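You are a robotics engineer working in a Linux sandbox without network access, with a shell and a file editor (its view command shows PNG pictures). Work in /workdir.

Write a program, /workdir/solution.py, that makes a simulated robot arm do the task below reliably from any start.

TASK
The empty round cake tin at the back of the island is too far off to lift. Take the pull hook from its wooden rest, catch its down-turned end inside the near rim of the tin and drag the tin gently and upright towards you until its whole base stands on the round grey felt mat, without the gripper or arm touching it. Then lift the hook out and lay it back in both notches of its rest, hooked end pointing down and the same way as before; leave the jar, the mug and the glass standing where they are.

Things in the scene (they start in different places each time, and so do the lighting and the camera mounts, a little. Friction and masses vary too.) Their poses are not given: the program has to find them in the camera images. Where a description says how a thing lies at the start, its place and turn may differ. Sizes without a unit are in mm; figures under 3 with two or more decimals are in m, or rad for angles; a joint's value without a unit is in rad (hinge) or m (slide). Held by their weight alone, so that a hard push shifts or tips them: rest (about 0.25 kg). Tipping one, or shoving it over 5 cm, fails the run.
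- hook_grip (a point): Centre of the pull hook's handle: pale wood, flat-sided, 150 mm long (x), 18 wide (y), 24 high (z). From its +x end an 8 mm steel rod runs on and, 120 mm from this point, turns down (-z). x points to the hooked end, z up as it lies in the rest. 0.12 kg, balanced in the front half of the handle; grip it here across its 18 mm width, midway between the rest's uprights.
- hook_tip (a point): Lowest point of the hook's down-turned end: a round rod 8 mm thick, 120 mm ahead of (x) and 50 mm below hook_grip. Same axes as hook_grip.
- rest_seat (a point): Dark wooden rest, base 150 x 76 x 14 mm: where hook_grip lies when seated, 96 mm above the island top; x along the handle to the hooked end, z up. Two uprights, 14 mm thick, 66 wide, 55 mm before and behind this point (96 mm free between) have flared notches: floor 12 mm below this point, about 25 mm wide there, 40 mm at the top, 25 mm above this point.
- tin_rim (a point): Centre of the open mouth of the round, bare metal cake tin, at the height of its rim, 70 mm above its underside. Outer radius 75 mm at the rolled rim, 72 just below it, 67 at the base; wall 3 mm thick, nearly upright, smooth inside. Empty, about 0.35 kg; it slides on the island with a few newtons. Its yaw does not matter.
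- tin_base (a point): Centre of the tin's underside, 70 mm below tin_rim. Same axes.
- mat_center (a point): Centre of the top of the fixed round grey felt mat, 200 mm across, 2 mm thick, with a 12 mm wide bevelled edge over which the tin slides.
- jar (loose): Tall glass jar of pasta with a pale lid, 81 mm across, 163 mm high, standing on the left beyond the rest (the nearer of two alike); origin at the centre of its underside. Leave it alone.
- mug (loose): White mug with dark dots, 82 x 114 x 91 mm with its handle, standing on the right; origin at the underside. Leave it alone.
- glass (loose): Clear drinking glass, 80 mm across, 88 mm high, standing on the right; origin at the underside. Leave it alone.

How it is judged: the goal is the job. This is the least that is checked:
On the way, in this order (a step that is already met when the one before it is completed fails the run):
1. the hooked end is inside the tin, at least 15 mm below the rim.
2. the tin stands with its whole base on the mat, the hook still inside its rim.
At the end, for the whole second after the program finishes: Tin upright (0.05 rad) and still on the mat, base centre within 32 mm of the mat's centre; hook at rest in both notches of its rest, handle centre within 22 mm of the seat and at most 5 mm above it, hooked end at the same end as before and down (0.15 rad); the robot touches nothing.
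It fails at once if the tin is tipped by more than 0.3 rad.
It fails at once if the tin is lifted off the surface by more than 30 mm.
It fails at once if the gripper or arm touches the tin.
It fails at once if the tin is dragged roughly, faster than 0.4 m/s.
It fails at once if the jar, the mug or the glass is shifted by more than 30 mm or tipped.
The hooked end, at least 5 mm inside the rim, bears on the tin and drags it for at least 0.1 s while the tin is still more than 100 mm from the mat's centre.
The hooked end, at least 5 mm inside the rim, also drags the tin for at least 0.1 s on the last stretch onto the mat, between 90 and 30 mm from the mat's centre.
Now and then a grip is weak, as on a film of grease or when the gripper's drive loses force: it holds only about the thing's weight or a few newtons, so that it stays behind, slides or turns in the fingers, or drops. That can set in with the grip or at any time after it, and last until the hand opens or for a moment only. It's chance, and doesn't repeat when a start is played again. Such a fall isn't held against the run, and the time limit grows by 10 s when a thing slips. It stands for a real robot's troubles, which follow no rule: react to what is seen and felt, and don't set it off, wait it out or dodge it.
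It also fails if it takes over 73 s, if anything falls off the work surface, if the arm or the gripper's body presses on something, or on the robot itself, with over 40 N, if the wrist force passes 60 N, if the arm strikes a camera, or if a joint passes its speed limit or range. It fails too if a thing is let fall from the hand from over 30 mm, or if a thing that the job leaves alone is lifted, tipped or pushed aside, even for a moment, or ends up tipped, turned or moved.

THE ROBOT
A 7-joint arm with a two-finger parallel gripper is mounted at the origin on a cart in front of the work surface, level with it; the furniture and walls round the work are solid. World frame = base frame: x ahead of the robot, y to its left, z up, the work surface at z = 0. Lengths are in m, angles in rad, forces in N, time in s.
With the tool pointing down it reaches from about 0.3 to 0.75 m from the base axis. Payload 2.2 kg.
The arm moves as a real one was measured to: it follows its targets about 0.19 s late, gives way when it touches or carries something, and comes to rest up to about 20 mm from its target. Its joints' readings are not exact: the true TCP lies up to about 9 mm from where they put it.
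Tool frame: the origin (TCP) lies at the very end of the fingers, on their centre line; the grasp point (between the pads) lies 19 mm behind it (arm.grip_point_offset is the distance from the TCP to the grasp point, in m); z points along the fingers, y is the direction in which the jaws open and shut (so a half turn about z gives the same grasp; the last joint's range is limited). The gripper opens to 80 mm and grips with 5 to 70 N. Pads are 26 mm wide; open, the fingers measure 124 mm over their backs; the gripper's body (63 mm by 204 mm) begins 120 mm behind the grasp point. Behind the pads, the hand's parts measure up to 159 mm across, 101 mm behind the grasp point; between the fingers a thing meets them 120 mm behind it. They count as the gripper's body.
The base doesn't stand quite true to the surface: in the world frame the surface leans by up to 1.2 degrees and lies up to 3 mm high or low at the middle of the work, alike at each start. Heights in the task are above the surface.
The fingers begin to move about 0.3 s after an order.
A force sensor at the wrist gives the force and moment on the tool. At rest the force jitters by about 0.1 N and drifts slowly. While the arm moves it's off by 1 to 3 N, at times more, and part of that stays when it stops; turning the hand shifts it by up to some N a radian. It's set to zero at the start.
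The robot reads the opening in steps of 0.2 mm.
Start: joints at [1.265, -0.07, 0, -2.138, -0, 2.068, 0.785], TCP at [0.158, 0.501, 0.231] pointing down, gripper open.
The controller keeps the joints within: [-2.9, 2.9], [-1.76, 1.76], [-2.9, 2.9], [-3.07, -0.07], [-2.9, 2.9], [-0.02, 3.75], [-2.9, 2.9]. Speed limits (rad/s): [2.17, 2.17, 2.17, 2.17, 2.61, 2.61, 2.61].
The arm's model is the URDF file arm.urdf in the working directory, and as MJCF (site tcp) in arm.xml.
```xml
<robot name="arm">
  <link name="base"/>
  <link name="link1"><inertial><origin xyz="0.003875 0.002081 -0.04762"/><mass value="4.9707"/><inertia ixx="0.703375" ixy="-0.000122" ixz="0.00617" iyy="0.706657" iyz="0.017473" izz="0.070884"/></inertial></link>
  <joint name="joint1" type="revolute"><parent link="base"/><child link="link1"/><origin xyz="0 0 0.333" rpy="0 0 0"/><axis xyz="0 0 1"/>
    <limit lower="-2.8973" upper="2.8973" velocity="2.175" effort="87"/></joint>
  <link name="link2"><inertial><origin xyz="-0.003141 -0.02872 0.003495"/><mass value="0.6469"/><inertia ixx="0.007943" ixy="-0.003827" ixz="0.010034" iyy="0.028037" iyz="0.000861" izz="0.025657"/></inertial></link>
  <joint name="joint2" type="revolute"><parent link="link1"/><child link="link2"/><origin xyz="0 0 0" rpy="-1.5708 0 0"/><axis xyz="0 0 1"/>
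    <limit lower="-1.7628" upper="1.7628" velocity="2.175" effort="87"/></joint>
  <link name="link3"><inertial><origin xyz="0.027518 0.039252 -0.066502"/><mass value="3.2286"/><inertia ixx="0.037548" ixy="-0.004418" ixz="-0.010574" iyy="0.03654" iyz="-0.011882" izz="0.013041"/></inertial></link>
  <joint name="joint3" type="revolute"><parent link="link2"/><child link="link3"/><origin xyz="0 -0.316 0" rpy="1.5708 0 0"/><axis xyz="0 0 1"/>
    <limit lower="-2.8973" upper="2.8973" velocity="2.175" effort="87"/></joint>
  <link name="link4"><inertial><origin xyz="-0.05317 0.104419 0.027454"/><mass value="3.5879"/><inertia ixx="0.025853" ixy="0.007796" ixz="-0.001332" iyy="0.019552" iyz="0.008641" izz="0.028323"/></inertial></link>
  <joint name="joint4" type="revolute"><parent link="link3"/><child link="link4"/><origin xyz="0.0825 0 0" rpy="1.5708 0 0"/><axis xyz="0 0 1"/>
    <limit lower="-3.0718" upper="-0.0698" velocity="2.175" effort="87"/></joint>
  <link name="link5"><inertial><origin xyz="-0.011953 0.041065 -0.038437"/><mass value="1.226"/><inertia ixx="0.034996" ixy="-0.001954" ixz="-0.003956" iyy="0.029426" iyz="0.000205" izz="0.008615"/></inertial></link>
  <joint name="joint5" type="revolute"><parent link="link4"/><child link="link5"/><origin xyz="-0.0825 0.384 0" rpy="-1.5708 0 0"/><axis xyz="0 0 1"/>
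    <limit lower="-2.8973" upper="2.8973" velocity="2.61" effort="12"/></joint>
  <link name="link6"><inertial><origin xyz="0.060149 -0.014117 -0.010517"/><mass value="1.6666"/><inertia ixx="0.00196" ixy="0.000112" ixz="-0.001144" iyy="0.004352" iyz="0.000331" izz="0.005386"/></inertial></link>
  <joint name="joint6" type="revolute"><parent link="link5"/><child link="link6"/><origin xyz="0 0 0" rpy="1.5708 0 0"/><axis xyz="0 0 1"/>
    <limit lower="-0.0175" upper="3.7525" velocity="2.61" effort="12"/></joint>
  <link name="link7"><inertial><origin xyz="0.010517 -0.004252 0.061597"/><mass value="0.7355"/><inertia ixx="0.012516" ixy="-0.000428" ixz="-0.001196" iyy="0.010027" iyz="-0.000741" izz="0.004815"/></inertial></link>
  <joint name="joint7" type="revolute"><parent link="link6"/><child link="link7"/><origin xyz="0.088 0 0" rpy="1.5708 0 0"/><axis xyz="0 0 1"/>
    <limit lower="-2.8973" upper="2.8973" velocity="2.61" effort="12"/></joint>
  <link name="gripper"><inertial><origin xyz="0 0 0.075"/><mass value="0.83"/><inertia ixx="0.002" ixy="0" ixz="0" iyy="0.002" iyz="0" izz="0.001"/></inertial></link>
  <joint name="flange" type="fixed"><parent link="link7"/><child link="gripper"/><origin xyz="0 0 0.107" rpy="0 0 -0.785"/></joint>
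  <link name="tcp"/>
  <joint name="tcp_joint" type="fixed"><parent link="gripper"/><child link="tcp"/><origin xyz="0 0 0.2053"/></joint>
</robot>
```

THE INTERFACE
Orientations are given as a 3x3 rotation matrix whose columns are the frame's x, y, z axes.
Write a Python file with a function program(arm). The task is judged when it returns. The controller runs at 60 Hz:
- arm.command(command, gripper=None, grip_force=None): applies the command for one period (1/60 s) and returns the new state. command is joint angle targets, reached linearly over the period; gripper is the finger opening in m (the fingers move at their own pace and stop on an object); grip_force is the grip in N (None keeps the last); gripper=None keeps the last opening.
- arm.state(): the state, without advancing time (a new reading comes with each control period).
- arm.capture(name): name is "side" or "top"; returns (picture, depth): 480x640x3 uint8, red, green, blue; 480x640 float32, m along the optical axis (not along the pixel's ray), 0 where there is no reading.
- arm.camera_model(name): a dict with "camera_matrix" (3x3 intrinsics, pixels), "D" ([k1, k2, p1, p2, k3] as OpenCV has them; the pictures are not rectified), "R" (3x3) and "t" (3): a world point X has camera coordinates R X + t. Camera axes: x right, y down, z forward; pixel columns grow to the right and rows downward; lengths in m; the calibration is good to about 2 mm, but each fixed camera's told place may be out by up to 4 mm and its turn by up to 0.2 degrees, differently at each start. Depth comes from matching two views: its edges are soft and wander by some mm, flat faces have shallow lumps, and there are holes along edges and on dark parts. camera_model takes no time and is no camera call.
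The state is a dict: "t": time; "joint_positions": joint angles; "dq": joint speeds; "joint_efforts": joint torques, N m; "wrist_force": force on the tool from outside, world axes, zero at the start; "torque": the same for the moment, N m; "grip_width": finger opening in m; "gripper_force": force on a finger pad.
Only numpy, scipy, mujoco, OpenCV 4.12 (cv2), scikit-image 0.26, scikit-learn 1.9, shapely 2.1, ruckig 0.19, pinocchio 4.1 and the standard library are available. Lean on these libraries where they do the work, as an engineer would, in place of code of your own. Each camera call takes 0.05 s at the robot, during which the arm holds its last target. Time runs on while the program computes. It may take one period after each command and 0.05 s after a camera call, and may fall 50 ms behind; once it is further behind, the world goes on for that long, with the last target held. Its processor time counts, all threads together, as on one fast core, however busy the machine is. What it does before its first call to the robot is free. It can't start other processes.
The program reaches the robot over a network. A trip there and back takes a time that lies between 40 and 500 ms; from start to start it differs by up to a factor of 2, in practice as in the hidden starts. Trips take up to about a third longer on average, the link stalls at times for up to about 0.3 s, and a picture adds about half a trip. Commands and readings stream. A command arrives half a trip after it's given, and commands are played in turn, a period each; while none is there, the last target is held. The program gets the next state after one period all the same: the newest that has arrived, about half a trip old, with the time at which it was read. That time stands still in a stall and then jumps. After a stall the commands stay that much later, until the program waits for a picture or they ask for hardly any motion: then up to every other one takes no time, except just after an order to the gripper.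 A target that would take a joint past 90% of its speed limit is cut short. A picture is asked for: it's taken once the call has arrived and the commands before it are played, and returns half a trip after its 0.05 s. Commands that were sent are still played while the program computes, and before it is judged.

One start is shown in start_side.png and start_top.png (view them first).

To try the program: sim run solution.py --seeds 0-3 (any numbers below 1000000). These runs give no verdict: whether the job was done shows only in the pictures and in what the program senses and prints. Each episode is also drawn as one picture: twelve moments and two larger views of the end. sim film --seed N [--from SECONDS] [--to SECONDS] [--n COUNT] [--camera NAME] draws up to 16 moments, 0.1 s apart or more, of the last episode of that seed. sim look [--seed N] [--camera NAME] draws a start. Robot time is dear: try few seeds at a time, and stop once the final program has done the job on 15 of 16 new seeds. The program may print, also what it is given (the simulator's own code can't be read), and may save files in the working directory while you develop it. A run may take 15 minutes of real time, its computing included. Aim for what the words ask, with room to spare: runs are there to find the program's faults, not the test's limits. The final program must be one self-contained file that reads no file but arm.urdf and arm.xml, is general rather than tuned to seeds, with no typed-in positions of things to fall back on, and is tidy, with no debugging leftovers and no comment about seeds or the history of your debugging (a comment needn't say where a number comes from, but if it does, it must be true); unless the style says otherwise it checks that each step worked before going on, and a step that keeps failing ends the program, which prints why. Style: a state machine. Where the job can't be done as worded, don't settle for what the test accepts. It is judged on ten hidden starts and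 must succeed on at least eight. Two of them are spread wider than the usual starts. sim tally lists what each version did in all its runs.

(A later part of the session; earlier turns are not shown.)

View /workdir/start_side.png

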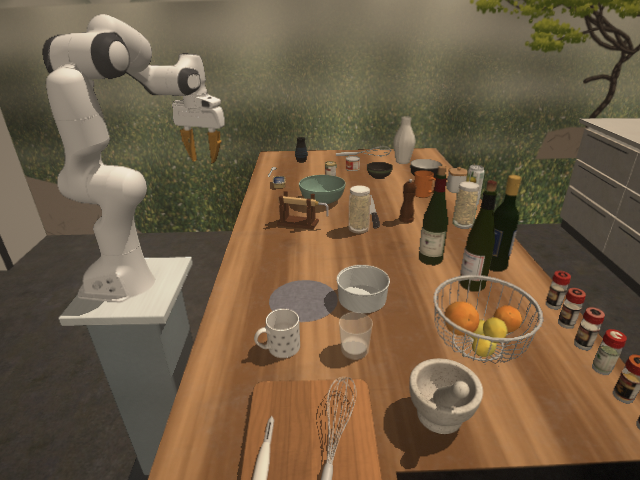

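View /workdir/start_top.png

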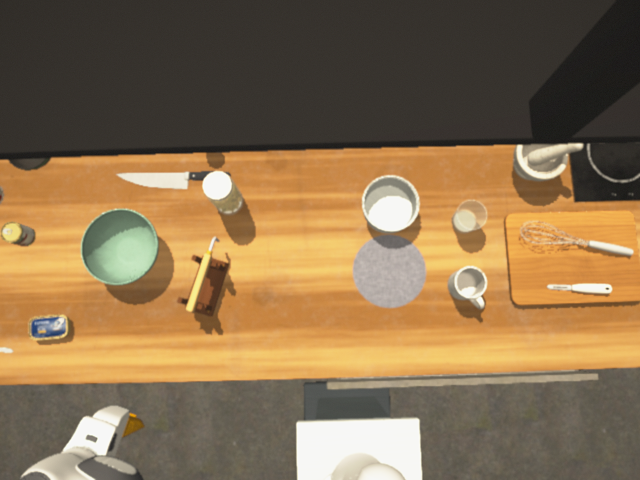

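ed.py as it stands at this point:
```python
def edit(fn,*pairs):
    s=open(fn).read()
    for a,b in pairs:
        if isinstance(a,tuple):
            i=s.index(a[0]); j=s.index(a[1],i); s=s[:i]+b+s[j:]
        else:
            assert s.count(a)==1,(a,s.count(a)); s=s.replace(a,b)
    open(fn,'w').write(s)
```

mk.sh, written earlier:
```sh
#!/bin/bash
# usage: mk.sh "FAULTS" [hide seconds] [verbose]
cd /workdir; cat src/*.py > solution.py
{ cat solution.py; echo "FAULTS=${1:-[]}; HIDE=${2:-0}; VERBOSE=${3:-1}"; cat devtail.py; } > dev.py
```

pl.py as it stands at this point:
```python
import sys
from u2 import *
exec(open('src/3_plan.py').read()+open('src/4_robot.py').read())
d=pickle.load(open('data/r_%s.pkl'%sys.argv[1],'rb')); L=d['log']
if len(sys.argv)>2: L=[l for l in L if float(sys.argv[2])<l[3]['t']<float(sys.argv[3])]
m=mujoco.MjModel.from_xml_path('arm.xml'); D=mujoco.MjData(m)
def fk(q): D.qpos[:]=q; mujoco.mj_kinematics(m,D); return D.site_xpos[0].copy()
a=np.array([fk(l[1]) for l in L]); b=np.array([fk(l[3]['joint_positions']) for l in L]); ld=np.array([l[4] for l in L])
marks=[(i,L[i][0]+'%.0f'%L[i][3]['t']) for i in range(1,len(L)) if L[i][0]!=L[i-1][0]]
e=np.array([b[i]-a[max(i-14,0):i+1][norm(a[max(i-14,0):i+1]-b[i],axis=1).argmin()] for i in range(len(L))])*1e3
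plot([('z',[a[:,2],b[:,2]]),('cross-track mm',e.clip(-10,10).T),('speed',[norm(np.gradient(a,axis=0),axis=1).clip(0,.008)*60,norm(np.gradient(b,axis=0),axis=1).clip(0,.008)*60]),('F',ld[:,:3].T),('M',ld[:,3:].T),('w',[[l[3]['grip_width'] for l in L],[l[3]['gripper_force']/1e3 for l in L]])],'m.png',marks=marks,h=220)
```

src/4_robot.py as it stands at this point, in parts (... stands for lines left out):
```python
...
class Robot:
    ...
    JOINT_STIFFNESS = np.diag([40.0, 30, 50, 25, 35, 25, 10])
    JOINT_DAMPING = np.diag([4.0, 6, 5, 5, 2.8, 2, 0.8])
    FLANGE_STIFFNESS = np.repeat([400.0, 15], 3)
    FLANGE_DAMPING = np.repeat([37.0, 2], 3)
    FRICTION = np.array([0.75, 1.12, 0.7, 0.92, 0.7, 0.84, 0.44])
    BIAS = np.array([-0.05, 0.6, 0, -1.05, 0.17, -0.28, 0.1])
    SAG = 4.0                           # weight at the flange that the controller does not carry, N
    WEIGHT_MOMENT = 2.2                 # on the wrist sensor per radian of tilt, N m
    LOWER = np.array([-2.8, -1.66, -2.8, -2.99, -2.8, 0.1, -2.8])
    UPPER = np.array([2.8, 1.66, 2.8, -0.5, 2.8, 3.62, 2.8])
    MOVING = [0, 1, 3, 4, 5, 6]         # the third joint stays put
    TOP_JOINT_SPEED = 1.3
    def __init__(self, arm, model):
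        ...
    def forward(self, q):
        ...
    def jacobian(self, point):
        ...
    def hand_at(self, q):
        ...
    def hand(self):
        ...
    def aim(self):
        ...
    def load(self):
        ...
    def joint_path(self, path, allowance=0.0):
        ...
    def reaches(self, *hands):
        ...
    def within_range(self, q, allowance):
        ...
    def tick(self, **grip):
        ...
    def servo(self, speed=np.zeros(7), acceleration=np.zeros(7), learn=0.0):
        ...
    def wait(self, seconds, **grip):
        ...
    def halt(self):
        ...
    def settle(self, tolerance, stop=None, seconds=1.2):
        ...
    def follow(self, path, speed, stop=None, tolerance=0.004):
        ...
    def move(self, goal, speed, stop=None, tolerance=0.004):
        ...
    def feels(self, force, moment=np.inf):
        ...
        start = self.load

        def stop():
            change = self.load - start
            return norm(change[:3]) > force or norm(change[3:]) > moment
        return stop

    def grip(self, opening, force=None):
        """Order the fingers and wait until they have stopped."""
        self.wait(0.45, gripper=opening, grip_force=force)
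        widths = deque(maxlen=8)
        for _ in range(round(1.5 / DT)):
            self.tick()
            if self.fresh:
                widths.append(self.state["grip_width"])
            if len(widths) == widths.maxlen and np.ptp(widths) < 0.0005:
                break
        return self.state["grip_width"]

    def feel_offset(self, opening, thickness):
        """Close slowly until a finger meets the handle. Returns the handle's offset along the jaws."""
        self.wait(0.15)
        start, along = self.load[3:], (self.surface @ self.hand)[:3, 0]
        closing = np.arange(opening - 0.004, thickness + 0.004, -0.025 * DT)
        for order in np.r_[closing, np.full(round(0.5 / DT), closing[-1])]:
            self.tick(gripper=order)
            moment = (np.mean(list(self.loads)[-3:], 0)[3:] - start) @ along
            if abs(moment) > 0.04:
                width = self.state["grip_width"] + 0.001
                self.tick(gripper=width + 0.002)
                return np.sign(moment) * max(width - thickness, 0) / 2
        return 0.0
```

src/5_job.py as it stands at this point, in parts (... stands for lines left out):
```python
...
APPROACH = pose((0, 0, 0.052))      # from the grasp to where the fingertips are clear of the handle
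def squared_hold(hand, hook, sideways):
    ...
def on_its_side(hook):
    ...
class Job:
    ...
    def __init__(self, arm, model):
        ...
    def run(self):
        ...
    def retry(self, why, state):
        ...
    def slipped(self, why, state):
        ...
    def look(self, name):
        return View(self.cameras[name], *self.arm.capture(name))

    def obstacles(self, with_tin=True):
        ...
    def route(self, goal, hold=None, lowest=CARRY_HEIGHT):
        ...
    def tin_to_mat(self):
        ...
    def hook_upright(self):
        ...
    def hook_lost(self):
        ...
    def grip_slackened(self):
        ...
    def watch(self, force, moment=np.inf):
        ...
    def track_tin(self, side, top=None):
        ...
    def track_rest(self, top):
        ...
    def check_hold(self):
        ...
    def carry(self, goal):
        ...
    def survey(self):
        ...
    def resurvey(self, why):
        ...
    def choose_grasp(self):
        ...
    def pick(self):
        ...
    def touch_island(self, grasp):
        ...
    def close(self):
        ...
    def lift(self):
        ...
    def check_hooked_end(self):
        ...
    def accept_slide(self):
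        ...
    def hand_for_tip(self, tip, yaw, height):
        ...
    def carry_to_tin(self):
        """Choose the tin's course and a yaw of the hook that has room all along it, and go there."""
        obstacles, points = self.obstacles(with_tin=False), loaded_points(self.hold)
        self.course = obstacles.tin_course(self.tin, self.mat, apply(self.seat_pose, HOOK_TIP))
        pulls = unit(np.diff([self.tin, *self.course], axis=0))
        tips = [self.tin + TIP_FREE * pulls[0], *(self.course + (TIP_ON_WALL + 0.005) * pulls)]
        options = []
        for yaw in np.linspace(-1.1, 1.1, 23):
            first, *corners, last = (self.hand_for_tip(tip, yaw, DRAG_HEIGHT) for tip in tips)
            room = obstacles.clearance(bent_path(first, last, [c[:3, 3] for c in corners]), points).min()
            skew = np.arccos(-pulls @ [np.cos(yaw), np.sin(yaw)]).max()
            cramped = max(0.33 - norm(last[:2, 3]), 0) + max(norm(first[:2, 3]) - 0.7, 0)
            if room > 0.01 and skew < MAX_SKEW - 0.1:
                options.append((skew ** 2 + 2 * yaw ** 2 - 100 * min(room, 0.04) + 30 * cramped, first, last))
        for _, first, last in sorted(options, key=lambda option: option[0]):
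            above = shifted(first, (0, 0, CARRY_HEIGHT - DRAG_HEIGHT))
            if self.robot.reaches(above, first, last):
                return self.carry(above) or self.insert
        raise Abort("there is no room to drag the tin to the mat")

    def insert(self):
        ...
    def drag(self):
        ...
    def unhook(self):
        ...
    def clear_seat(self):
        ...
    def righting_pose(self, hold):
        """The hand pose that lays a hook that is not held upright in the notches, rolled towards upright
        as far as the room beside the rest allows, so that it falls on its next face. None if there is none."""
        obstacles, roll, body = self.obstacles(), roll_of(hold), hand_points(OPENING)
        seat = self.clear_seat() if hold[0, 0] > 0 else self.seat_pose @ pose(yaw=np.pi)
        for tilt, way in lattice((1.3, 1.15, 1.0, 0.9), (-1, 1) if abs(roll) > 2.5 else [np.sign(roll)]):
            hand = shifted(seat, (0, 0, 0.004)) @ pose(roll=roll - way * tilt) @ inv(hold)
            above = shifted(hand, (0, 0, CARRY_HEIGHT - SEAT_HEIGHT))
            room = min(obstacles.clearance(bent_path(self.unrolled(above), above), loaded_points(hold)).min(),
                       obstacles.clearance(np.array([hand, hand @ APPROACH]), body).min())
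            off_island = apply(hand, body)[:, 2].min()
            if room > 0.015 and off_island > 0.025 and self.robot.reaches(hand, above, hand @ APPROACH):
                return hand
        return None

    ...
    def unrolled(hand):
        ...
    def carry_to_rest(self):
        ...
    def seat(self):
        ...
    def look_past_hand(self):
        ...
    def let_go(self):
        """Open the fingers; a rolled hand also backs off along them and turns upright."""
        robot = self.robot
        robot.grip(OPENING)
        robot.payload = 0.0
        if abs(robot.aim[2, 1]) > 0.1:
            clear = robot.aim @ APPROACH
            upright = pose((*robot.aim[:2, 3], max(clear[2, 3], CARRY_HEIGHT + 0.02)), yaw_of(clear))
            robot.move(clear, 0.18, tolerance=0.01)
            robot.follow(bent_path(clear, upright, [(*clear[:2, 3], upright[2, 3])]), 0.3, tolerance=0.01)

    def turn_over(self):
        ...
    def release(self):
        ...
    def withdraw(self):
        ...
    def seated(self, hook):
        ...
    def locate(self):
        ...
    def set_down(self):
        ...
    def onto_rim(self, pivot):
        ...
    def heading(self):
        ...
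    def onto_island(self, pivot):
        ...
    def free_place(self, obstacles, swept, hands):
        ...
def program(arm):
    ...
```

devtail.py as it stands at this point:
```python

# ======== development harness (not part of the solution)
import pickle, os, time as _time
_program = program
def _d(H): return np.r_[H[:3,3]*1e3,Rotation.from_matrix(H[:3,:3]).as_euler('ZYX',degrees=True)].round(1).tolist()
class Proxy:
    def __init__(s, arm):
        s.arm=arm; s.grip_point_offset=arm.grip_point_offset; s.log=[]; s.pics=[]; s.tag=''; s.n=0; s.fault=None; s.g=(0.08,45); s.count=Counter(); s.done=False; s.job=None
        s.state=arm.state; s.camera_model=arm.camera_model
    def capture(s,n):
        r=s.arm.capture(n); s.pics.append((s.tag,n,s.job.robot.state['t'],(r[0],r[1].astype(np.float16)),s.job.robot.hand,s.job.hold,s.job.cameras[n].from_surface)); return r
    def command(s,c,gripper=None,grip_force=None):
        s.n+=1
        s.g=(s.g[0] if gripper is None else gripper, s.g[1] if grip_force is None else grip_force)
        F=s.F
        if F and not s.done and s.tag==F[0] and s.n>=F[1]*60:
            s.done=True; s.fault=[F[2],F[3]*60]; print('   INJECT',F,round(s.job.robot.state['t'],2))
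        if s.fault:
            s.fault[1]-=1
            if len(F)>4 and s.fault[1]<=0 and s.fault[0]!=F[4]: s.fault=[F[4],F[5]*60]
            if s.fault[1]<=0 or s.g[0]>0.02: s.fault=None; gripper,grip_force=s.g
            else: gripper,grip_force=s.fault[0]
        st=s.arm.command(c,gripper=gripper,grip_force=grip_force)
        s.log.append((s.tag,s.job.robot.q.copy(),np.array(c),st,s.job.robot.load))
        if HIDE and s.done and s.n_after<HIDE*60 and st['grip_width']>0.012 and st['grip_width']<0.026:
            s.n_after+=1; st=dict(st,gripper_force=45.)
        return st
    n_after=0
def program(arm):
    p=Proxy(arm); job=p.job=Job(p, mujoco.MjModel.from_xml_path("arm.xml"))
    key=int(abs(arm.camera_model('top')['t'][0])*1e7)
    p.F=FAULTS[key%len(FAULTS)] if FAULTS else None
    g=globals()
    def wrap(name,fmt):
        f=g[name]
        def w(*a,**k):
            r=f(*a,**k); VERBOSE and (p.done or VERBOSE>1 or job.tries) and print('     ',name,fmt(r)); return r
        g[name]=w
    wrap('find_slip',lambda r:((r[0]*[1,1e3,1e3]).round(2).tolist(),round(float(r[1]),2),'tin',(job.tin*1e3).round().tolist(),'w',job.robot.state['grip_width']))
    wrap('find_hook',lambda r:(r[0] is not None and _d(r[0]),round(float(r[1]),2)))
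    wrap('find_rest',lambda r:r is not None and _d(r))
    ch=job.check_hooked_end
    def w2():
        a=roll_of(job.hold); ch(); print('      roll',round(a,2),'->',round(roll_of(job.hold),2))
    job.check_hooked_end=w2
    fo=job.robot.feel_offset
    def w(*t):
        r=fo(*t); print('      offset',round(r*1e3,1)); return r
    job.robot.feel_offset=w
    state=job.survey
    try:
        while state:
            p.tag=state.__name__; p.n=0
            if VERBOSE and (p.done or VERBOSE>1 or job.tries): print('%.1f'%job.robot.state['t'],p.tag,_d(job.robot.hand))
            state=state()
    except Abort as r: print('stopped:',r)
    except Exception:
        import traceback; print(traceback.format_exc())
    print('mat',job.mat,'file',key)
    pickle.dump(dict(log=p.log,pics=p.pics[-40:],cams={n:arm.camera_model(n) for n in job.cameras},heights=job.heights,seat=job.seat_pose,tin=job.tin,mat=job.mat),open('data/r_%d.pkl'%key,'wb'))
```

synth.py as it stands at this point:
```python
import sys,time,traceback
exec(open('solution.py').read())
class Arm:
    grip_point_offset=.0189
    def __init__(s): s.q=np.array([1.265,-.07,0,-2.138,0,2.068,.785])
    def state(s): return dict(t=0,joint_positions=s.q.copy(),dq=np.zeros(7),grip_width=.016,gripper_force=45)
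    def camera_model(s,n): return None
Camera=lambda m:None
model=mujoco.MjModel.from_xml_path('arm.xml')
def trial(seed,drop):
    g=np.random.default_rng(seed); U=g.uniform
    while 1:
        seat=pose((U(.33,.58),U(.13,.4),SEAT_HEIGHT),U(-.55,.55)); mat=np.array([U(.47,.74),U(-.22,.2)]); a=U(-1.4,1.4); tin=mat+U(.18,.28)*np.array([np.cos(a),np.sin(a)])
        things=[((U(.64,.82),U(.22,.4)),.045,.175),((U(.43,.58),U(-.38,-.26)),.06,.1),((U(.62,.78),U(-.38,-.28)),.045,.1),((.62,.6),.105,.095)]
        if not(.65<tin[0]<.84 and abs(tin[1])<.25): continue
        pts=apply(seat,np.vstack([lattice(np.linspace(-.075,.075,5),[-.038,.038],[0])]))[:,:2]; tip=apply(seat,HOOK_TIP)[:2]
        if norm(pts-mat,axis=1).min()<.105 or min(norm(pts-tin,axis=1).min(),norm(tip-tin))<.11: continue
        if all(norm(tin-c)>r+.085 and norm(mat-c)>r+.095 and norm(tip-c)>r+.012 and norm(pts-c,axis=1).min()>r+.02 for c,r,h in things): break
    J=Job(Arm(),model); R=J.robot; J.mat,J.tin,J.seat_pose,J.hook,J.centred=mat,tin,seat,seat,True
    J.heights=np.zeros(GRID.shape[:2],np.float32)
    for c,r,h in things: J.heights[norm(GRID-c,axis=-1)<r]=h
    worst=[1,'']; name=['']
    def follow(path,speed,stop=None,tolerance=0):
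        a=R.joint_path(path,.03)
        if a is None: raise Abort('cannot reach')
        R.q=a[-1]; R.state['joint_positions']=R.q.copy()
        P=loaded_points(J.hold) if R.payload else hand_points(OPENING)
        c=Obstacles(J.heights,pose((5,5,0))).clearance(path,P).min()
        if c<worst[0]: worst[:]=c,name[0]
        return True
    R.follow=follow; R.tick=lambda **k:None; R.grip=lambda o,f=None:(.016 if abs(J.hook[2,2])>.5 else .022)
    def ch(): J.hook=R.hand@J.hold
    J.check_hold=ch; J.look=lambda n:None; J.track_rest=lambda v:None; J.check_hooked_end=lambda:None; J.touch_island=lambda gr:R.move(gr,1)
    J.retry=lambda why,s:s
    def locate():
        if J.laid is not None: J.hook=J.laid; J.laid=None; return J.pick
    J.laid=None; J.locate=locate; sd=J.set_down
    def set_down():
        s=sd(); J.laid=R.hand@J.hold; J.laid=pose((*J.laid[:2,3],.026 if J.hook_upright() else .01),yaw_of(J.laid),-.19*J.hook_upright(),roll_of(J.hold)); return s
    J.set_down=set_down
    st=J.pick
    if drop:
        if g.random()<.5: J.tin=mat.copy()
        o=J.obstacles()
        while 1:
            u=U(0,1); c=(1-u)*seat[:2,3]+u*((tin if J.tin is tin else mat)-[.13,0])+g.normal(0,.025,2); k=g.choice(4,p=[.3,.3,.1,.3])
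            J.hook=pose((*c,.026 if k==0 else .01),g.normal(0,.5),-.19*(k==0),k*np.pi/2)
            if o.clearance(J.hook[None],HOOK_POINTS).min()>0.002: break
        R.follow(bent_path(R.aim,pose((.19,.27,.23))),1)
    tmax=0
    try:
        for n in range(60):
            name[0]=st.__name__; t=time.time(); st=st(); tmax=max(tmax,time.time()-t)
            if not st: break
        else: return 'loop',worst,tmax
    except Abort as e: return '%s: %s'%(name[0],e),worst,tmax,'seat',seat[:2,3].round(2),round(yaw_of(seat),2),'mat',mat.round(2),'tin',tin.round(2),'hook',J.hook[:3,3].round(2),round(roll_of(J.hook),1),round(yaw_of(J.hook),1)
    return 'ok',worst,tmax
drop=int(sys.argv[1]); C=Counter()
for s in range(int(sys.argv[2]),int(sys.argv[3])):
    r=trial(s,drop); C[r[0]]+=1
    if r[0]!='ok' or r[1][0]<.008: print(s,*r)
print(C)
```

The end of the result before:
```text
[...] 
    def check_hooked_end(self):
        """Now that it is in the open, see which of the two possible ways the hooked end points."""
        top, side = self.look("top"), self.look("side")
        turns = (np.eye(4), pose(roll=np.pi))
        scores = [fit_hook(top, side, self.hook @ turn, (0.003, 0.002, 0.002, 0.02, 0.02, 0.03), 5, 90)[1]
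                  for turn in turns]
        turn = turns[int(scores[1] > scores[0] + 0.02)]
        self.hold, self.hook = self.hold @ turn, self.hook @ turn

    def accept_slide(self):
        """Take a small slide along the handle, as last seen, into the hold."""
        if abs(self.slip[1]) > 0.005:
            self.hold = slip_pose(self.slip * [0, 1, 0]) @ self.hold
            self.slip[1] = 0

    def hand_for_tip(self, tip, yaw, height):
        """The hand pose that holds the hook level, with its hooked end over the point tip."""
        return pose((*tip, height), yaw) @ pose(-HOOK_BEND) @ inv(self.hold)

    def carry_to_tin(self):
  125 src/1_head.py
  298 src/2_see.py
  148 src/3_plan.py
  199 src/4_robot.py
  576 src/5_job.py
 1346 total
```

```bash
cd /workdir; python - <<'E'
from ed import edit
edit('src/4_robot.py',
(("    def grip(self","    def feel_offset"),'''    def grip(self, opening, force=None):
        """Order the fingers, wait until they are there or have closed on something, and return their gap."""
        self.wait(0.45, gripper=opening, grip_force=force)
        widths = deque(maxlen=8)
        for _ in range(round(2 / DT)):
            self.tick()
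            width = self.state["grip_width"]
            if self.fresh:
                widths.append(width)
            there = abs(width - opening) < 0.003 or (opening < width and self.state["gripper_force"] > 2)
            if there and len(widths) == widths.maxlen and np.ptp(widths) < 0.0005:
                break
        return width

'''))
edit('src/5_job.py',
('''        return View(self.cameras[name], *self.arm.capture(name))
''','''        view = View(self.cameras[name], *self.arm.capture(name))
        self.robot.state = self.arm.state()
        return view
'''),
('''        robot.grip(OPENING)
        robot.payload = 0.0
''','''        if robot.grip(OPENING) < NARROW_OPENING:
            raise Abort("the fingers did not open")
        robot.payload = 0.0
'''))
edit('devtail.py',("        s.state=arm.state; s.camera","        s.camera"),("    def capture(s,n):","    def state(s):\n        st=s.arm.state()\n        if HIDE and s.done and s.n_after<HIDE*60 and .012<st['grip_width']<.026: st=dict(st,gripper_force=45.)\n        return st\n    def capture(s,n):"))
E
./mk.sh "[]" 0 2; sed 's/np.linspace(-1.1, 1.1, 23)/(-1.1, 1.1)/' dev.py > dev2.py; sim run dev2.py --seeds 0,11 | grep -v find_rest
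./mk.sh "{0:('carry_to_rest',1.5,(0.03,5.0),.15),10:('carry_to_rest',1.5,(0.03,5.0),.15)}" 0; sed 's/^        obstacles, roll, body = self.obstacles(), roll_of(hold), hand_points(OPENING)/&\n        if hold[0,0]>0: return None/' dev.py > dev2.py; sim run dev2.py --seeds 0,10 | grep -v find_rest
```

```text
seed 0: ran (10.27 s, 0.67 s of it while the program computed)
  peaks (forces smoothed over 0.04 s; joint_speed as a share of its limit): {'wrist_N': 3.83, 'joint_speed': 0.27}
  printed:
    0.0 survey [158.0, 500.6, 248.0, 72.5, 0.2, 0.0]
          find_hook ([459.3, 328.5, 98.2, 14.0, -0.1, 4.4], 2.08)
    0.0 pick [160.6, 504.1, 244.4, 72.5, 1.2, 0.3]
          offset -4.4
    6.1 close [458.9, 328.8, 95.4, 13.9, 0.1, -0.2]
    6.8 lift [459.0, 328.7, 95.5, 13.9, 0.1, -0.2]
          find_slip ([-0.01, -1.83, 1.02], 1.94, 'tin', [693.0, 83.0], 'w', 0.01581, 44.9)
          find_slip ([0.02, 0.04, -0.2], 1.77, 'tin', [694.0, 83.0], 'w', 0.01581, 44.9)
    8.9 carry_to_tin [459.1, 329.4, 154.9, 13.9, -0.2, -0.1]
    stopped: there is no room to drag the tin to the mat
    mat [ 0.57407045 -0.12996649] file 853507
seed 11: ran (35.88 s, 1.89 s of it while the program computed)
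  peaks (forces smoothed over 0.04 s; joint_speed as a share of its limit): {'wrist_N': 4.55, 'joint_speed': 0.48}
  printed:
    0.0 survey [158.0, 500.6, 248.0, 72.5, 0.2, 0.0]
          find_hook ([541.3, 270.0, 95.0, -6.3, -1.2, 2.9], 2.05)
    0.1 pick [160.3, 504.0, 244.0, 72.5, 1.1, 0.3]
          offset 0.0
    7.0 close [540.8, 270.1, 94.7, -6.2, 0.1, -0.1]
    7.6 lift [540.8, 270.1, 94.7, -6.2, 0.1, -0.1]
          find_slip ([0.01, 0.13, 0.46], 1.91, 'tin', [672.0, -187.0], 'w', 0.01581, 45.0)
          find_slip ([-0.0, 1.51, 0.3], 1.82, 'tin', [672.0, -187.0], 'w', 0.01581, 45.0)
    9.8 carry_to_tin [541.2, 271.2, 154.1, -6.1, -0.1, 0.1]
          find_slip ([-0.03, -0.12, -2.08], 1.87, 'tin', [672.0, -188.0], 'w', 0.01581, 45.0)
          find_slip ([-0.0, -0.27, 0.64], 1.8, 'tin', [672.0, -187.0], 'w', 0.01581, 45.0)
          find_slip ([0.01, 2.84, 1.71], 1.67, 'tin', [673.0, -187.0], 'w', 0.01581, 45.0)
    14.6 insert [590.0, -55.8, 154.3, -62.8, -0.0, -0.0]
          find_slip ([-0.07, 5.63, -3.19], 1.26, 'tin', [672.0, -188.0], 'w', 0.01581, 45.0)
    16.9 drag [591.5, -55.9, 90.4, -62.9, -0.0, -0.0]
          find_slip ([0.05, -3.53, 3.62], 1.27, 'tin', [625.0, -146.0], 'w', 0.01581, 45.0)
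    19.2 drag [524.1, 7.2, 89.6, -62.8, -0.0, 0.0]
          find_slip ([0.01, 1.73, 3.46], 1.25, 'tin', [592.0, -119.0], 'w', 0.01581, 45.0)
    20.7 drag [491.9, 36.7, 88.8, -62.8, 0.0, -0.1]
          find_slip ([0.12, -7.47, 7.86], 1.32, 'tin', [556.0, -90.0], 'w', 0.01581, 45.0)
    22.2 drag [459.5, 68.6, 88.8, -62.8, 0.1, -0.2]
          find_slip ([0.05, -1.96, 4.37], 1.31, 'tin', [527.0, -54.0], 'w', 0.01581, 45.0)
    23.8 unhook [432.3, 107.9, 88.7, -62.9, 0.1, -0.2]
          find_slip ([0.04, -0.61, 5.34], 1.61, 'tin', [526.0, -53.0], 'w', 0.01581, 45.0)
    25.6 carry_to_rest [442.5, 94.6, 153.2, -63.2, 0.2, -0.0]
          find_slip ([0.01, -1.91, 0.8], 1.66, 'tin', [526.0, -55.0], 'w', 0.01581, 45.0)
          find_slip ([-0.01, 0.63, 0.06], 1.86, 'tin', [525.0, -52.0], 'w', 0.01581, 45.0)
    28.8 seat [539.1, 270.5, 154.7, -6.5, 0.1, 0.3]
    30.7 release [539.8, 270.1, 95.0, -6.6, 0.2, 0.1]
    31.6 withdraw [540.1, 270.3, 95.1, -6.6, 0.2, 0.1]
    33.8 locate [189.9, 270.7, 229.2, -6.2, 0.1, -0.2]
          find_hook ([540.8, 272.0, 94.5, -8.0, -1.7, 4.4], 2.08)
    done: tin 6 mm from the mat's centre, hook 3 mm from its seat
    mat [ 0.52655705 -0.05067308] file 717283
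seed 0 drawn, picture: /workdir/pics/film_48_0.png
seed 11 drawn, picture: /workdir/pics/film_48_11.png
2 run
seed 0: ran (32.34 s, 2.02 s of it while the program computed)
  peaks (forces smoothed over 0.04 s; joint_speed as a share of its limit): {'wrist_N': 4.54, 'joint_speed': 0.53}
  printed:
          offset -4.5
       INJECT ('carry_to_rest', 1.5, (0.03, 5.0), 0.15) 24.85
          find_slip ([-0.01, 1.32, 1.88], 2.07, 'tin', [577.0, -129.0], 'w', 0.01767, 44.9)
    25.2 s: the grip has slackened
    25.2 carry_to_rest [438.0, -69.3, 156.2, 12.1, 0.2, 0.1]
    26.3 s: the hook is out of the hand
    26.3 release [442.3, -21.2, 158.6, 12.4, -0.1, -0.0]
    27.4 withdraw [441.4, -32.8, 158.7, 12.1, -0.2, 0.0]
    29.8 locate [190.0, 269.5, 228.4, 12.6, -0.0, -0.1]
          find_hook ([442.1, -85.3, 11.2, 13.8, 0.9, 82.1], 1.9)
    30.4 s: the hook has to be taken again
    30.4 pick [190.2, 270.7, 228.8, 12.5, -0.0, -0.2]
    stopped: the hook lies where the hand cannot take it
    mat [ 0.57407045 -0.12996649] file 853507
seed 10: stopped at 73.00 s: out of time (73.0 s, 3.31 s of it while the program computed)
  peaks (forces smoothed over 0.04 s; joint_speed as a share of its limit): {'wrist_N': 14.48, 'joint_speed': 0.5}
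  printed:
          offset -8.1
       INJECT ('carry_to_rest', 1.5, (0.03, 5.0), 0.15) 24.8
          find_slip ([0.0, 1.64, 1.06], 1.94, 'tin', [536.0, -64.0], 'w', 0.019995, 45.0)
    25.2 s: the grip has slackened
    25.2 carry_to_rest [400.9, 81.0, 155.6, 7.0, 0.3, 0.2]
    25.9 s: the hook is out of the hand
    25.9 release [401.4, 82.8, 156.2, 7.2, 0.2, 0.2]
    27.0 withdraw [401.6, 81.7, 156.2, 7.1, 0.2, 0.2]
    28.8 locate [189.8, 269.8, 228.7, 7.1, -0.0, 0.0]
          find_hook ([399.1, 47.6, 9.5, -14.1, 3.3, 88.7], 1.73)
    29.0 s: the hook has to be taken again
    29.0 pick [189.6, 269.9, 228.7, 7.1, -0.0, 0.0]
    36.8 close [397.7, 47.5, 21.7, 165.6, -3.6, 0.0]
    37.7 lift [398.8, 48.2, 23.2, 165.9, -3.4, -0.0]
          find_slip ([0.26, 12.26, -4.59], 1.2, 'tin', [536.0, -64.0], 'w', 0.0217, 44.8)
          find_slip ([0.25, 13.19, -5.55], 1.16, 'tin', [535.0, -64.0], 'w', 0.0217, 44.8)
    38.9 s: the hook has slipped in the fingers
    38.9 set_down [399.1, 49.5, 42.2, 166.2, -3.4, -0.1]
    39.9 release [397.0, 48.0, 23.4, 166.0, -3.7, 0.2]
    40.7 withdraw [397.4, 48.1, 23.5, 166.0, -3.6, 0.1]
    43.1 locate [189.0, 270.4, 228.8, 149.0, -0.3, -0.1]
          find_hook ([396.3, 44.9, 8.3, -13.9, 2.0, 90.0], 1.77)
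    43.3 s: the hook has to be taken again
    43.3 pick [189.0, 270.7, 228.4, 149.0, -0.3, 0.0]
    49.2 close [395.4, 44.2, 21.4, 165.8, -2.2, 0.1]
    50.2 lift [397.0, 44.6, 23.5, 165.9, -1.9, -0.0]
          find_slip ([0.11, 8.83, -2.01], 1.1, 'tin', [536.0, -64.0], 'w', 0.021545, 44.9)
          find_slip ([0.03, 2.38, 2.04], 1.78, 'tin', [535.0, -65.0], 'w', 0.021545, 44.9)
          roll 1.57 -> 1.57
    53.1 carry_to_rest [395.6, 46.8, 154.8, 166.4, -2.4, -0.2]
          find_slip ([-0.03, 6.62, 4.53], 1.82, 'tin', [535.0, -64.0], 'w', 0.021545, 44.9)
          find_slip ([0.03, -0.74, 4.22], 1.68, 'tin', [537.0, -65.0], 'w', 0.021545, 44.9)
          find_slip ([0.07, -0.56, -0.46], 1.28, 'tin', [537.0, -65.0], 'w', 0.021545, 44.9)
    60.1 seat [441.6, 208.3, 166.9, 14.0, -0.2, 65.3]
    61.9 turn_over [440.8, 208.7, 107.2, 14.1, -0.1, 66.0]
    65.7 pick [442.2, 208.8, 175.8, 14.1, -0.2, 0.2]
    70.6 close [438.2, 221.1, 95.8, -166.3, -0.3, 0.1]
    72.9 lift [439.3, 222.2, 96.3, -166.2, -0.1, 0.0]
seed 0 drawn, picture: /workdir/pics/film_50_0.png
seed 10 drawn, picture: /workdir/pics/film_50_10.png
2 run
```

```bash
cd /workdir && cat mk.sh && wc -l solution.py && sim tally | tail -40
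```

```bash
cd /workdir && cat src/1_head.py src/2_see.py
```

```bash
cd /workdir && cat src/5_job.py
```

```bash
cd /workdir && cat src/3_plan.py src/4_robot.py
```

```text
#!/bin/bash
# usage: mk.sh "FAULTS" [hide seconds] [verbose]
cd /workdir; cat src/*.py > solution.py
{ cat solution.py; echo "FAULTS=${1:-[]}; HIDE=${2:-0}; VERBOSE=${3:-1}"; cat devtail.py; } > dev.py
1351 solution.py
versions 1-3: 14 runs
version 4, dev.py: 1 runs, on seeds 4; peak wrist force 5 N, highest fall 0 mm, largest shift of a thing to be left alone 0 mm
version 5, dev.py: 1 runs, on seeds 5; peak wrist force 4 N, highest fall 0 mm, largest shift of a thing to be left alone 0 mm
version 6, dev.py: 1 runs, on seeds 6; peak wrist force 6 N, highest fall 82 mm, largest shift of a thing to be left alone 0 mm
version 7, dev.py: 3 runs, on seeds 7-9; peak wrist force 10 N, highest fall 53 mm, largest shift of a thing to be left alone 0 mm
version 8, dev.py: 3 runs, on seeds 8,10-11; peak wrist force 4 N, highest fall 59 mm, largest shift of a thing to be left alone 0 mm
version 9, dev.py: 3 runs, on seeds 8,10-11; peak wrist force 24 N, highest fall 55 mm, largest shift of a thing to be left alone 0 mm
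version 10, dev.py: 4 runs, on seeds 2-3,8,10; peak wrist force 13 N, highest fall 90 mm, largest shift of a thing to be left alone 0 mm
version 11, dev.py: 4 runs, on seeds 0-1,5,10; peak wrist force 17 N, highest fall 60 mm, largest shift of a thing to be left alone 0 mm
version 12, dev.py: 8 runs, on seeds 100-107; peak wrist force 5 N, highest fall 0 mm, largest shift of a thing to be left alone 0 mm
version 13, dev.py: 4 runs, on seeds 0,3,6-7; peak wrist force 14 N, highest fall 85 mm, largest shift of a thing to be left alone 0 mm
version 14, dev2.py: 2 runs, on seeds 0,11; peak wrist force 4 N, highest fall 0 mm, largest shift of a thing to be left alone 0 mm
version 15, dev2.py: 2 runs, on seeds 0,10; peak wrist force 14 N, highest fall 90 mm, largest shift of a thing to be left alone 0 mm
The program as it stands hasn't run.
```

```text
"""Drag the cake tin onto the felt mat with the pull hook, then lay the hook back in its rest.

The job is a state machine (class Job) on top of three layers: perception, clearance planning and
arm control. All poses are 4x4 matrices in the surface frame, whose plane z = 0 is the island top.
The "hand" frame lies at the grasp point with z up the fingers and y along the jaws, so that it
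coincides with the hook's frame when the hook is held as intended.
"""
from collections import Counter, deque
from functools import cached_property

import cv2
import mujoco
import numpy as np
from numpy.linalg import inv, norm
from scipy.interpolate import CubicSpline
from scipy.spatial.transform import Rotation
from skimage.morphology import remove_small_objects

cv2.setNumThreads(1)

# Sizes of the things (m).
HANDLE_HALF = np.array([0.075, 0.009, 0.012])
FERRULE_END = 0.085
ROD_RADIUS = 0.004
HOOK_BEND = np.array([0.12, 0.0, 0.0])
HOOK_TIP = np.array([0.12, 0.0, -0.05])
SEAT_HEIGHT = 0.096
REST_BASE_HALF = np.array([0.075, 0.038])
REST_BASE_HEIGHT = 0.014
UPRIGHT_X = 0.055
UPRIGHT_HALF = np.array([0.007, 0.033])
UPRIGHT_HEIGHT = 0.121
TIN_RADIUS = 0.075
TIN_HEIGHT = 0.070
MAT_RADIUS = 0.100
FINGER_OVERHANG = 0.019
HOOK_WEIGHT = 1.2           # N

# How the job is done.
CARRY_HEIGHT = 0.156        # of the handle: the hooked end clears the rim, the fingers the uprights
DRAG_HEIGHT = 0.091         # of the handle: the hooked end is 29 mm below the rim
TIP_ON_WALL = 0.063         # from the tin's centre to the hooked end while it bears on the wall
TIP_FREE = 0.035            # the same while it goes in or comes out
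DRAG_STEP = 0.065           # dragged between two looks
CARRY_STEP = 0.17           # carried between two looks
CENTRED = 0.009             # the tin's centre is dragged at least this near to its goal
ON_MAT = 0.027              # and must afterwards be seen within this of the mat's centre
MAX_SKEW = 1.8              # between handle and pull, beyond which the fingers come near the tin
OPENING = 0.052
NARROW_OPENING = 0.038      # where there is little room beside the handle
GRIP_FORCE = 45.0
PIVOT_GRIP_FORCE = 5.0      # lets the handle turn between the pads
MAX_TRIES = 5
TIME_LIMIT = 73.0
SLIP_BONUS = 10.0
DT = 1 / 60


class Abort(Exception):
    """The job cannot go on."""


# ---------------------------------------------------------------- geometry

def pose(position=(0, 0, 0), yaw=0.0, pitch=0.0, roll=0.0):
    """A pose, or a stack of them. Positive pitch lowers the x axis."""
    position = np.asarray(position, float)
    angles = np.stack(np.broadcast_arrays(yaw, pitch, roll, position[..., 0])[:3], -1)
    T = np.zeros(angles.shape[:-1] + (4, 4))
    T[..., :3, :3] = Rotation.from_euler("ZYX", angles).as_matrix()
    T[..., :3, 3] = position
    T[..., 3, 3] = 1
    return T


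def apply(T, points):
    return np.asarray(points) @ np.swapaxes(T[..., :3, :3], -1, -2) + (
        T[:3, 3] if T.ndim == 2 else T[:, None, :3, 3])


def shifted(T, offset):
    return pose(offset) @ T


def at_height(T, z):
    return shifted(T, (0, 0, z - T[2, 3]))


def yaw_of(T):
    return np.arctan2(T[1, 0], T[0, 0])


def pitch_of(T):
    return -np.arcsin(np.clip(T[2, 0], -1, 1))


def roll_of(T):
    return np.arctan2(T[2, 1], T[2, 2])


def turn_of(T):
    return np.arccos(np.clip((np.trace(T[:3, :3]) - 1) / 2, -1, 1))


def unit(v):
    return v / (norm(v, axis=-1, keepdims=True) + 1e-12)


def lattice(*axes):
    return np.stack(np.meshgrid(*axes, indexing="ij"), -1).reshape(-1, len(axes))


def maximise(score, start, spread, rounds=5, count=120):
    """Cross-entropy search; score takes rows of parameters. Returns the best row and its score."""
    rng = np.random.default_rng(0)
    best = mean = np.asarray(start, float)
    spread = np.asarray(spread, float)
    for _ in range(rounds):
        rows = np.vstack([best, mean, mean + spread * rng.standard_normal((count, len(mean)))])
        scores = score(rows)
        elite = rows[np.argsort(-scores)[:count // 10]]
        best, mean, spread = elite[0], elite.mean(0), 0.3 * spread + 0.7 * elite.std(0)
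    return best, scores.max()


# ---------------------------------------------------------------- perception

CELL = 0.003
GRID_X, GRID_Y = np.arange(0.10, 1.0, CELL), np.arange(-0.55, 0.80, CELL)
GRID = lattice(GRID_X, GRID_Y).reshape(len(GRID_X), len(GRID_Y), 2)


def cells(xy):
    """Row and column of the map cells that the points fall in."""
    index = np.rint((xy[..., :2] - GRID[0, 0]) / CELL).astype(int)
    return np.clip(index[..., 0], 0, len(GRID_X) - 1), np.clip(index[..., 1], 0, len(GRID_Y) - 1)


def sample(image, uv):
    """Image values at the pixel positions uv (rows x columns x 2)."""
    return cv2.remap(image, uv.astype(np.float32), None, cv2.INTER_LINEAR)


class Camera:
    def __init__(self, model):
        self.matrix, self.distortion = model["camera_matrix"], model["D"]
        self.from_surface = np.eye(4)
        self.from_surface[:3] = np.c_[model["R"], model["t"]]
        v, u = np.mgrid[:480, :640].astype(np.float32)
        flat = cv2.undistortPoints(np.dstack([u, v]).reshape(-1, 1, 2), self.matrix, self.distortion)
        self.rays = np.dstack([flat.reshape(480, 640, 2), np.ones_like(u)])

    def cloud(self, depth):
        points = apply(inv(self.from_surface).astype(np.float32), self.rays * depth[..., None])
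        points[depth <= 0] = np.nan
        return points

    def project(self, points):
        """Pixel positions and depths of points."""
        local = apply(self.from_surface, points)
        x, y = local[..., 0] / local[..., 2], local[..., 1] / local[..., 2]
        k1, k2, p1, p2, k3 = self.distortion
        r2 = x * x + y * y
        radial = 1 + r2 * (k1 + r2 * (k2 + r2 * k3))
        bent = np.stack([x * radial + 2 * p1 * x * y + p2 * (r2 + 2 * x * x),
                         y * radial + 2 * p2 * x * y + p1 * (r2 + 2 * y * y)], -1)
        return bent * np.diag(self.matrix)[:2] + self.matrix[:2, 2], local[..., 2]

    def level(self, depth):
        """Make the island top this camera's plane z = 0; returns that plane's pose in the world."""
        points = self.cloud(depth)[::3, ::3].reshape(-1, 3).astype(float)
        x, y, z = points.T
        points = points[(x > 0.33) & (x < 0.8) & (abs(y) < 0.45) & (abs(z) < 0.03)]
        design, keep = np.c_[points[:, :2], np.ones(len(points))], np.ones(len(points), bool)
        for _ in range(5):
            plane = np.linalg.lstsq(design[keep], points[keep, 2], rcond=None)[0]
            residual = points[:, 2] - design @ plane
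            keep = abs(residual) < 2.2 * residual[keep].std()
        surface = pose((0, 0, plane[2]), pitch=-plane[0], roll=plane[1])
        self.from_surface = self.from_surface @ surface
        return surface


class View:
    """One picture with its depth."""

    def __init__(self, camera, picture, depth):
        self.camera, self.picture, self.depth = camera, picture, depth

    @cached_property
    def cloud(self):
        return self.camera.cloud(self.depth)

    @cached_property
    def colour(self):
        """Logarithmic colour, in which contrasts are alike in light and shade."""
        return cv2.log(self.picture.astype(np.float32) + 12)

    @cached_property
    def saturation(self):
        return cv2.cvtColor(self.picture, cv2.COLOR_RGB2HSV)[..., 1].astype(np.float32) / 255

    @cached_property
    def green_to_red(self):
        return self.colour[..., 1] - self.colour[..., 0]

    def depth_at(self, uv):
        return cv2.remap(self.depth, uv.astype(np.float32), None, cv2.INTER_NEAREST)

    def contrast(self, uv_a, uv_b):
        """Colour difference between pairs of pixels, 0 to 1."""
        difference = sample(self.colour, uv_a) - sample(self.colour, uv_b)
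        size = np.sqrt(np.einsum("...i,...i", difference, difference))
        return size / (size + 0.3)


def ring(inner, outer):
    """Kernel that averages a map over a ring."""
    steps = np.arange(-40, 41) * CELL
    radius = np.hypot(*np.meshgrid(steps, steps))
    kernel = ((radius >= inner) & (radius < outer)).astype(np.float32)
    return kernel / kernel.sum()


def peak(response):
    """Place and height of a map's highest peak, finer than a cell."""
    row, column = np.unravel_index(response.argmax(), response.shape)
    near = np.s_[max(row - 2, 0):row + 3, max(column - 2, 0):column + 3]
    weight = np.maximum(response[near] - 0.9 * abs(response.max()), 1e-9)
    return np.tensordot(weight, GRID[near], 2) / weight.sum(), response.max()


def find_mat(view):
    """Centre of the flat grey disc, and a score (1 is a perfect disc)."""
    grey = np.clip((0.33 - view.saturation) * 10, -1, 1)
    grey[abs(view.cloud[..., 2]) > 0.02] = 0
    flat = sample(grey, view.camera.project(np.dstack([GRID, np.zeros(GRID.shape[:2])]))[0])
    kernel = ring(0.075, MAT_RADIUS) + 0.5 * ring(0, 0.075) - ring(MAT_RADIUS, 0.118)
    return peak(cv2.filter2D(flat, -1, kernel / 2.5))


def find_tin(views, near=None, within=0.12):
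    """Centre of the grey ring-shaped wall of the tin's size, and a score (1 is a whole ring)."""
    wall = np.zeros(GRID.shape[:2], np.float32)
    for view in views:
        z = view.cloud[..., 2]
        count = np.zeros_like(wall)
        np.add.at(count, cells(view.cloud[(z > 0.025) & (z < 0.078) & (view.saturation < 0.4)]), 1)
        wall += np.minimum(cv2.GaussianBlur(count, (0, 0), 1.0) / 0.3, 1) / len(views)
    response = cv2.filter2D(wall, -1, ring(0.063, 0.077) - ring(0, 0.05) - 0.5 * ring(0.085, 0.1))
    if near is None:
        response[abs(GRID[..., 1]) > 0.36] = 0
    else:
        response[norm(GRID - near, axis=-1) > within] = 0
    return peak(response)


def find_rest(view, near):
    """Pose of the outline of the rest's reddish base, or None if it is hidden from above."""
    (a, b), z = REST_BASE_HALF, REST_BASE_HEIGHT
    edge = np.vstack([lattice(np.linspace(-a, a, 20) * 0.9, [-b, b], [z]),
                      lattice([-a, a], np.linspace(-b, b, 12) * 0.8, [z])])
    outward = np.sign(edge) * (abs(edge) == [a, b, -1]) * 0.003
    face = lattice(np.linspace(-a, a, 6) * 0.9, np.linspace(-b, b, 8) * 0.85, [z])
    posts = lattice([-UPRIGHT_X, UPRIGHT_X], [-0.03, -0.023, 0.023, 0.03], [UPRIGHT_HEIGHT])
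    uv, depth = view.camera.project(apply(at_height(near, 0), edge)[None])
    if np.mean(view.depth_at(uv) > depth - 0.15) < 0.75:
        return None
    around = view.camera.project(apply(at_height(near, 0), edge * [1.6, 2.5, 0])[None])[0]
    red = np.clip((np.median(sample(view.green_to_red, around)) - 0.04 - view.green_to_red) / 0.12, 0, 1)

    def poses(rows):
        return at_height(near, 0) @ pose(rows * [1, 1, 0], rows[:, 2])

    def score(rows):
        inside, outside, middle = (sample(red, view.camera.project(apply(poses(rows), p))[0]).mean(1)
                                   for p in (edge - outward, edge + outward, face))
        uv, depth = view.camera.project(apply(poses(rows), posts))
        seen = view.depth_at(uv)
        standing = np.where(seen > 0, np.clip(1 - (seen - depth) / 0.1, 0, 1), 0.6).mean(1)
        return inside - outside + 0.5 * middle + standing

    rows = lattice(np.arange(-8, 9) * 0.004, np.arange(-8, 9) * 0.004, np.arange(-4, 5) * 0.07)
    best, value = maximise(score, rows[score(rows).argmax()], (0.003, 0.003, 0.04))
    return poses(best[None])[0] if value > 0.9 else None


def bar_pixels(view, poses, start, end, count):
    """Pixels and depths along a straight piece of the hook, and the image direction across it."""
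    uv, depth = view.camera.project(apply(poses, [start, end]))
    along = np.linspace(0, 1, count)
    direction = unit(uv[:, 1] - uv[:, 0])
    return (uv[:, :1] + along[:, None] * (uv[:, 1:] - uv[:, :1]),
            depth[:, :1] + along * (depth[:, 1:] - depth[:, :1]),
            direction[:, None, ::-1] * [1, -1])


def depth_match(view, uv, depth):
    """1 where the depth is that of the handle, -1 where the camera sees past it, else 0."""
    seen = view.depth_at(uv)
    beyond = seen - (depth - HANDLE_HALF[2])
    return (seen > 0) * (np.exp(-(beyond / 0.025) ** 2) - np.clip((beyond - 0.03) / 0.03, 0, 1))


def handle_depth_score(view, poses):
    """How well the depth picture shows a free-standing bar of the handle's length at each pose."""
    uv, depth, across = bar_pixels(view, poses, (-0.068, 0, 0), (0.075, 0, 0), 14)
    match = depth_match(view, uv, depth)
    flank = across * 0.028 * view.camera.matrix[0, 0] / depth[..., None]
    middle, stands_out = view.depth_at(uv), 1.0
    for side in (view.depth_at(uv + flank), view.depth_at(uv - flank)):
        stands_out = stands_out + np.where(side > 0, np.clip((side - middle) / 0.012, 0, 1), 0.8)
    behind = depth_match(view, *bar_pixels(view, poses, (-0.105, 0, 0), (-0.088, 0, 0), 3)[:2])
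    return (np.where(match > 0, match * stands_out / 3, match).mean(1)
            - 0.15 * np.maximum(behind, 0).mean(1))


def hook_score(view, poses):
    """How well a view shows the hook at each pose, by depth and by colour edges."""
    uv, depth, across = bar_pixels(view, poses, (-0.068, 0, 0), (0.068, 0, 0), 14)
    section = view.camera.project(apply(poses, np.diag(HANDLE_HALF) * [0, 1, 1]))[0]
    half = abs(((section[:, 1:] - section[:, :1]) * across).sum(-1)).sum(1)[:, None, None]
    left, right = (view.contrast(uv + s * across * (half - 1), uv + s * across * (half + 1))
                   for s in (1, -1))
    score = handle_depth_score(view, poses) + 0.7 * np.sqrt(left * right + 0.01).mean(1)

    for start, end in (((0.089, 0, 0), (0.114, 0, 0)), ((0.12, 0, -0.012), (0.12, 0, -0.042))):
        uv, depth, across = bar_pixels(view, poses, start, end, 6)
        scale = view.camera.matrix[0, 0] / depth
        flank = across * (ROD_RADIUS * scale[..., None] + 1.2)
        seen = view.depth_at(uv)
        steel = np.clip((0.45 - sample(view.saturation, uv)) * 6, 0, 1) * ((seen == 0) | (seen > depth - 0.05))
        line = np.minimum(view.contrast(uv, uv + flank), view.contrast(uv, uv - flank))
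        unshortened = norm(uv[:, -1] - uv[:, 0], axis=1) / (norm(np.subtract(end, start)) * scale[:, 0])
        score += 0.6 * (steel * line).mean(1) * np.clip((unshortened - 0.4) / 0.3, 0, 1)

    ends = np.array([(-HANDLE_HALF[0], 0, 0), (FERRULE_END, 0, 0), HOOK_TIP])
    step = np.array([(0.003, 0, 0), (0.003, 0, 0), (0, 0, 0.004)])
    before, after = (view.camera.project(apply(poses, ends + s * step))[0] for s in (-1, 1))
    return score + 0.45 * view.contrast(before, after).mean(1)


def handle_candidates(top, count=2):
    """Rough poses (up to a half turn and the roll) of raised wooden bars seen from above."""
    x, y, z = np.moveaxis(np.nan_to_num(top.cloud), -1, 0)
    height = cv2.medianBlur(np.clip(z, 0, 0.2), 3)
    raised = cv2.morphologyEx(height, cv2.MORPH_TOPHAT, np.ones((17, 17), np.uint8))
    wooden = (top.saturation > 0.25) & (top.green_to_red > -0.33) & (top.green_to_red < 0.03)
    reachable = (x > 0.22) & (np.hypot(x, y) < 0.85) & (z < 0.2)
    evidence = np.clip(raised / 0.012, 0, 1) * wooden * reachable
    angles = np.arange(0, np.pi, np.pi / 24)
    directions, responses = np.c_[np.cos(angles), np.sin(angles)], []
    u, v = np.meshgrid(np.arange(-32, 33), np.arange(-32, 33))
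    for c, s in directions:
        along, across = abs(u * c + v * s) < 29, abs(v * c - u * s)
        core, flank = along & (across < 3), along & (across > 8) & (across < 12)
        responses.append(cv2.filter2D(evidence[::2, ::2], -1, cv2.resize(
            core / core.sum() - 0.7 * flank / flank.sum(), (33, 33), interpolation=cv2.INTER_AREA) * 4))
    responses = np.array(responses)
    for _ in range(count):
        k, row, column = np.unravel_index(responses.argmax(), responses.shape)
        responses[:, max(row - 12, 0):row + 12, max(column - 12, 0):column + 12] = 0
        uv = 2 * np.array([column, row]) + np.arange(-22, 23)[:, None] * directions[k]
        points = sample(top.cloud, uv[None])[0]
        steps = np.arange(-22, 23)[np.isfinite(points[:, 2])]
        if len(steps) > 15:
            slope, centre = np.polyfit(steps, points[np.isfinite(points[:, 2])], 1)
            yield pose(centre - [0, 0, 0.008], np.arctan2(slope[1], slope[0]), -np.arcsin(unit(slope)[2]))


def fit_hook(top, side, start, spread, rounds, count):
    """The hook pose near start that best fits both views, and its score."""
    def poses(rows):
        return start @ pose(rows[:, :3], *rows[:, 3:].T)

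    def score(rows):
        candidates = poses(rows)
        sunk = np.maximum(-apply(candidates, [HOOK_TIP])[:, 0, 2] - 0.004, 0)
        return (hook_score(top, candidates) + 0.6 * hook_score(side, candidates)) / 1.6 - 20 * sunk

    best, value = maximise(score, np.zeros(6), spread, rounds, count)
    return poses(best[None])[0], value


def find_hook(top, side):
    """Pose of the hook wherever it lies, and its score."""
    fits = [fit_hook(top, side, bar @ pose(yaw=flip, roll=roll), (0.01, 0.003, 0.003, 0.05, 0.05, 0.2), 4, 70)
            for bar in handle_candidates(top) for flip in (0, np.pi) for roll in np.arange(4) * np.pi / 2]
    fits = [fit_hook(top, side, fit, (0.004, 0.002, 0.002, 0.02, 0.03, 0.15), 7, 120)
            for fit, _ in sorted(fits, key=lambda fit: -fit[1])[:4]]
    return max(fits, key=lambda fit: fit[1], default=(None, 0.0))


def find_slip(side, hand, hold):
    """How the held hook has moved between the pads from its pose hold in the hand's frame.

    Returns (pitch about the jaws' axis, slide along the handle, slide across it) and a score.
    """
    def poses(rows):
        return hand @ pose(rows[:, [3]] * [0, 1, 0]) @ slip_pose(rows) @ hold

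    def on_fingers(rows):
        """Share of the handle that the fingers, which look much like it, would cover."""
        x, _, z = apply(slip_pose(rows) @ hold, lattice(np.linspace(-0.07, 0.07, 15), [0], [0])).T
        return (np.clip((0.03 - abs(x)) / 0.01, 0, 1) * np.clip((z + 0.025) / 0.01, 0, 1)).mean(0)

    def score(rows):
        unlikely = 0.02 * ((rows[:, 2] / 0.012) ** 2 + (rows[:, 3] / 0.006) ** 2)
        return hook_score(side, poses(rows)) - 0.7 * on_fingers(rows) - unlikely

    rows = lattice(np.sign(hold[0, 0]) * np.arange(-0.8, 2.1, 0.1), np.arange(-7, 8) * 0.01,
                   np.arange(-2, 3) * 0.007, [0])
    starts = (np.zeros(4), rows[(handle_depth_score(side, poses(rows)) - 0.4 * on_fingers(rows)).argmax()])
    best, value = max((maximise(score, start, (0.05, 0.008, 0.005, 0.003), 5, 90) for start in starts),
                      key=lambda fit: fit[1])
    return best[:3], value


def slip_pose(slip):
    """The motion in the hand's frame that a slip (pitch, slide along, slide across) stands for."""
    return pose(pitch=slip[..., 0]) @ pose(slip[..., [1, 1, 2]] * [1, 0, 1])
```

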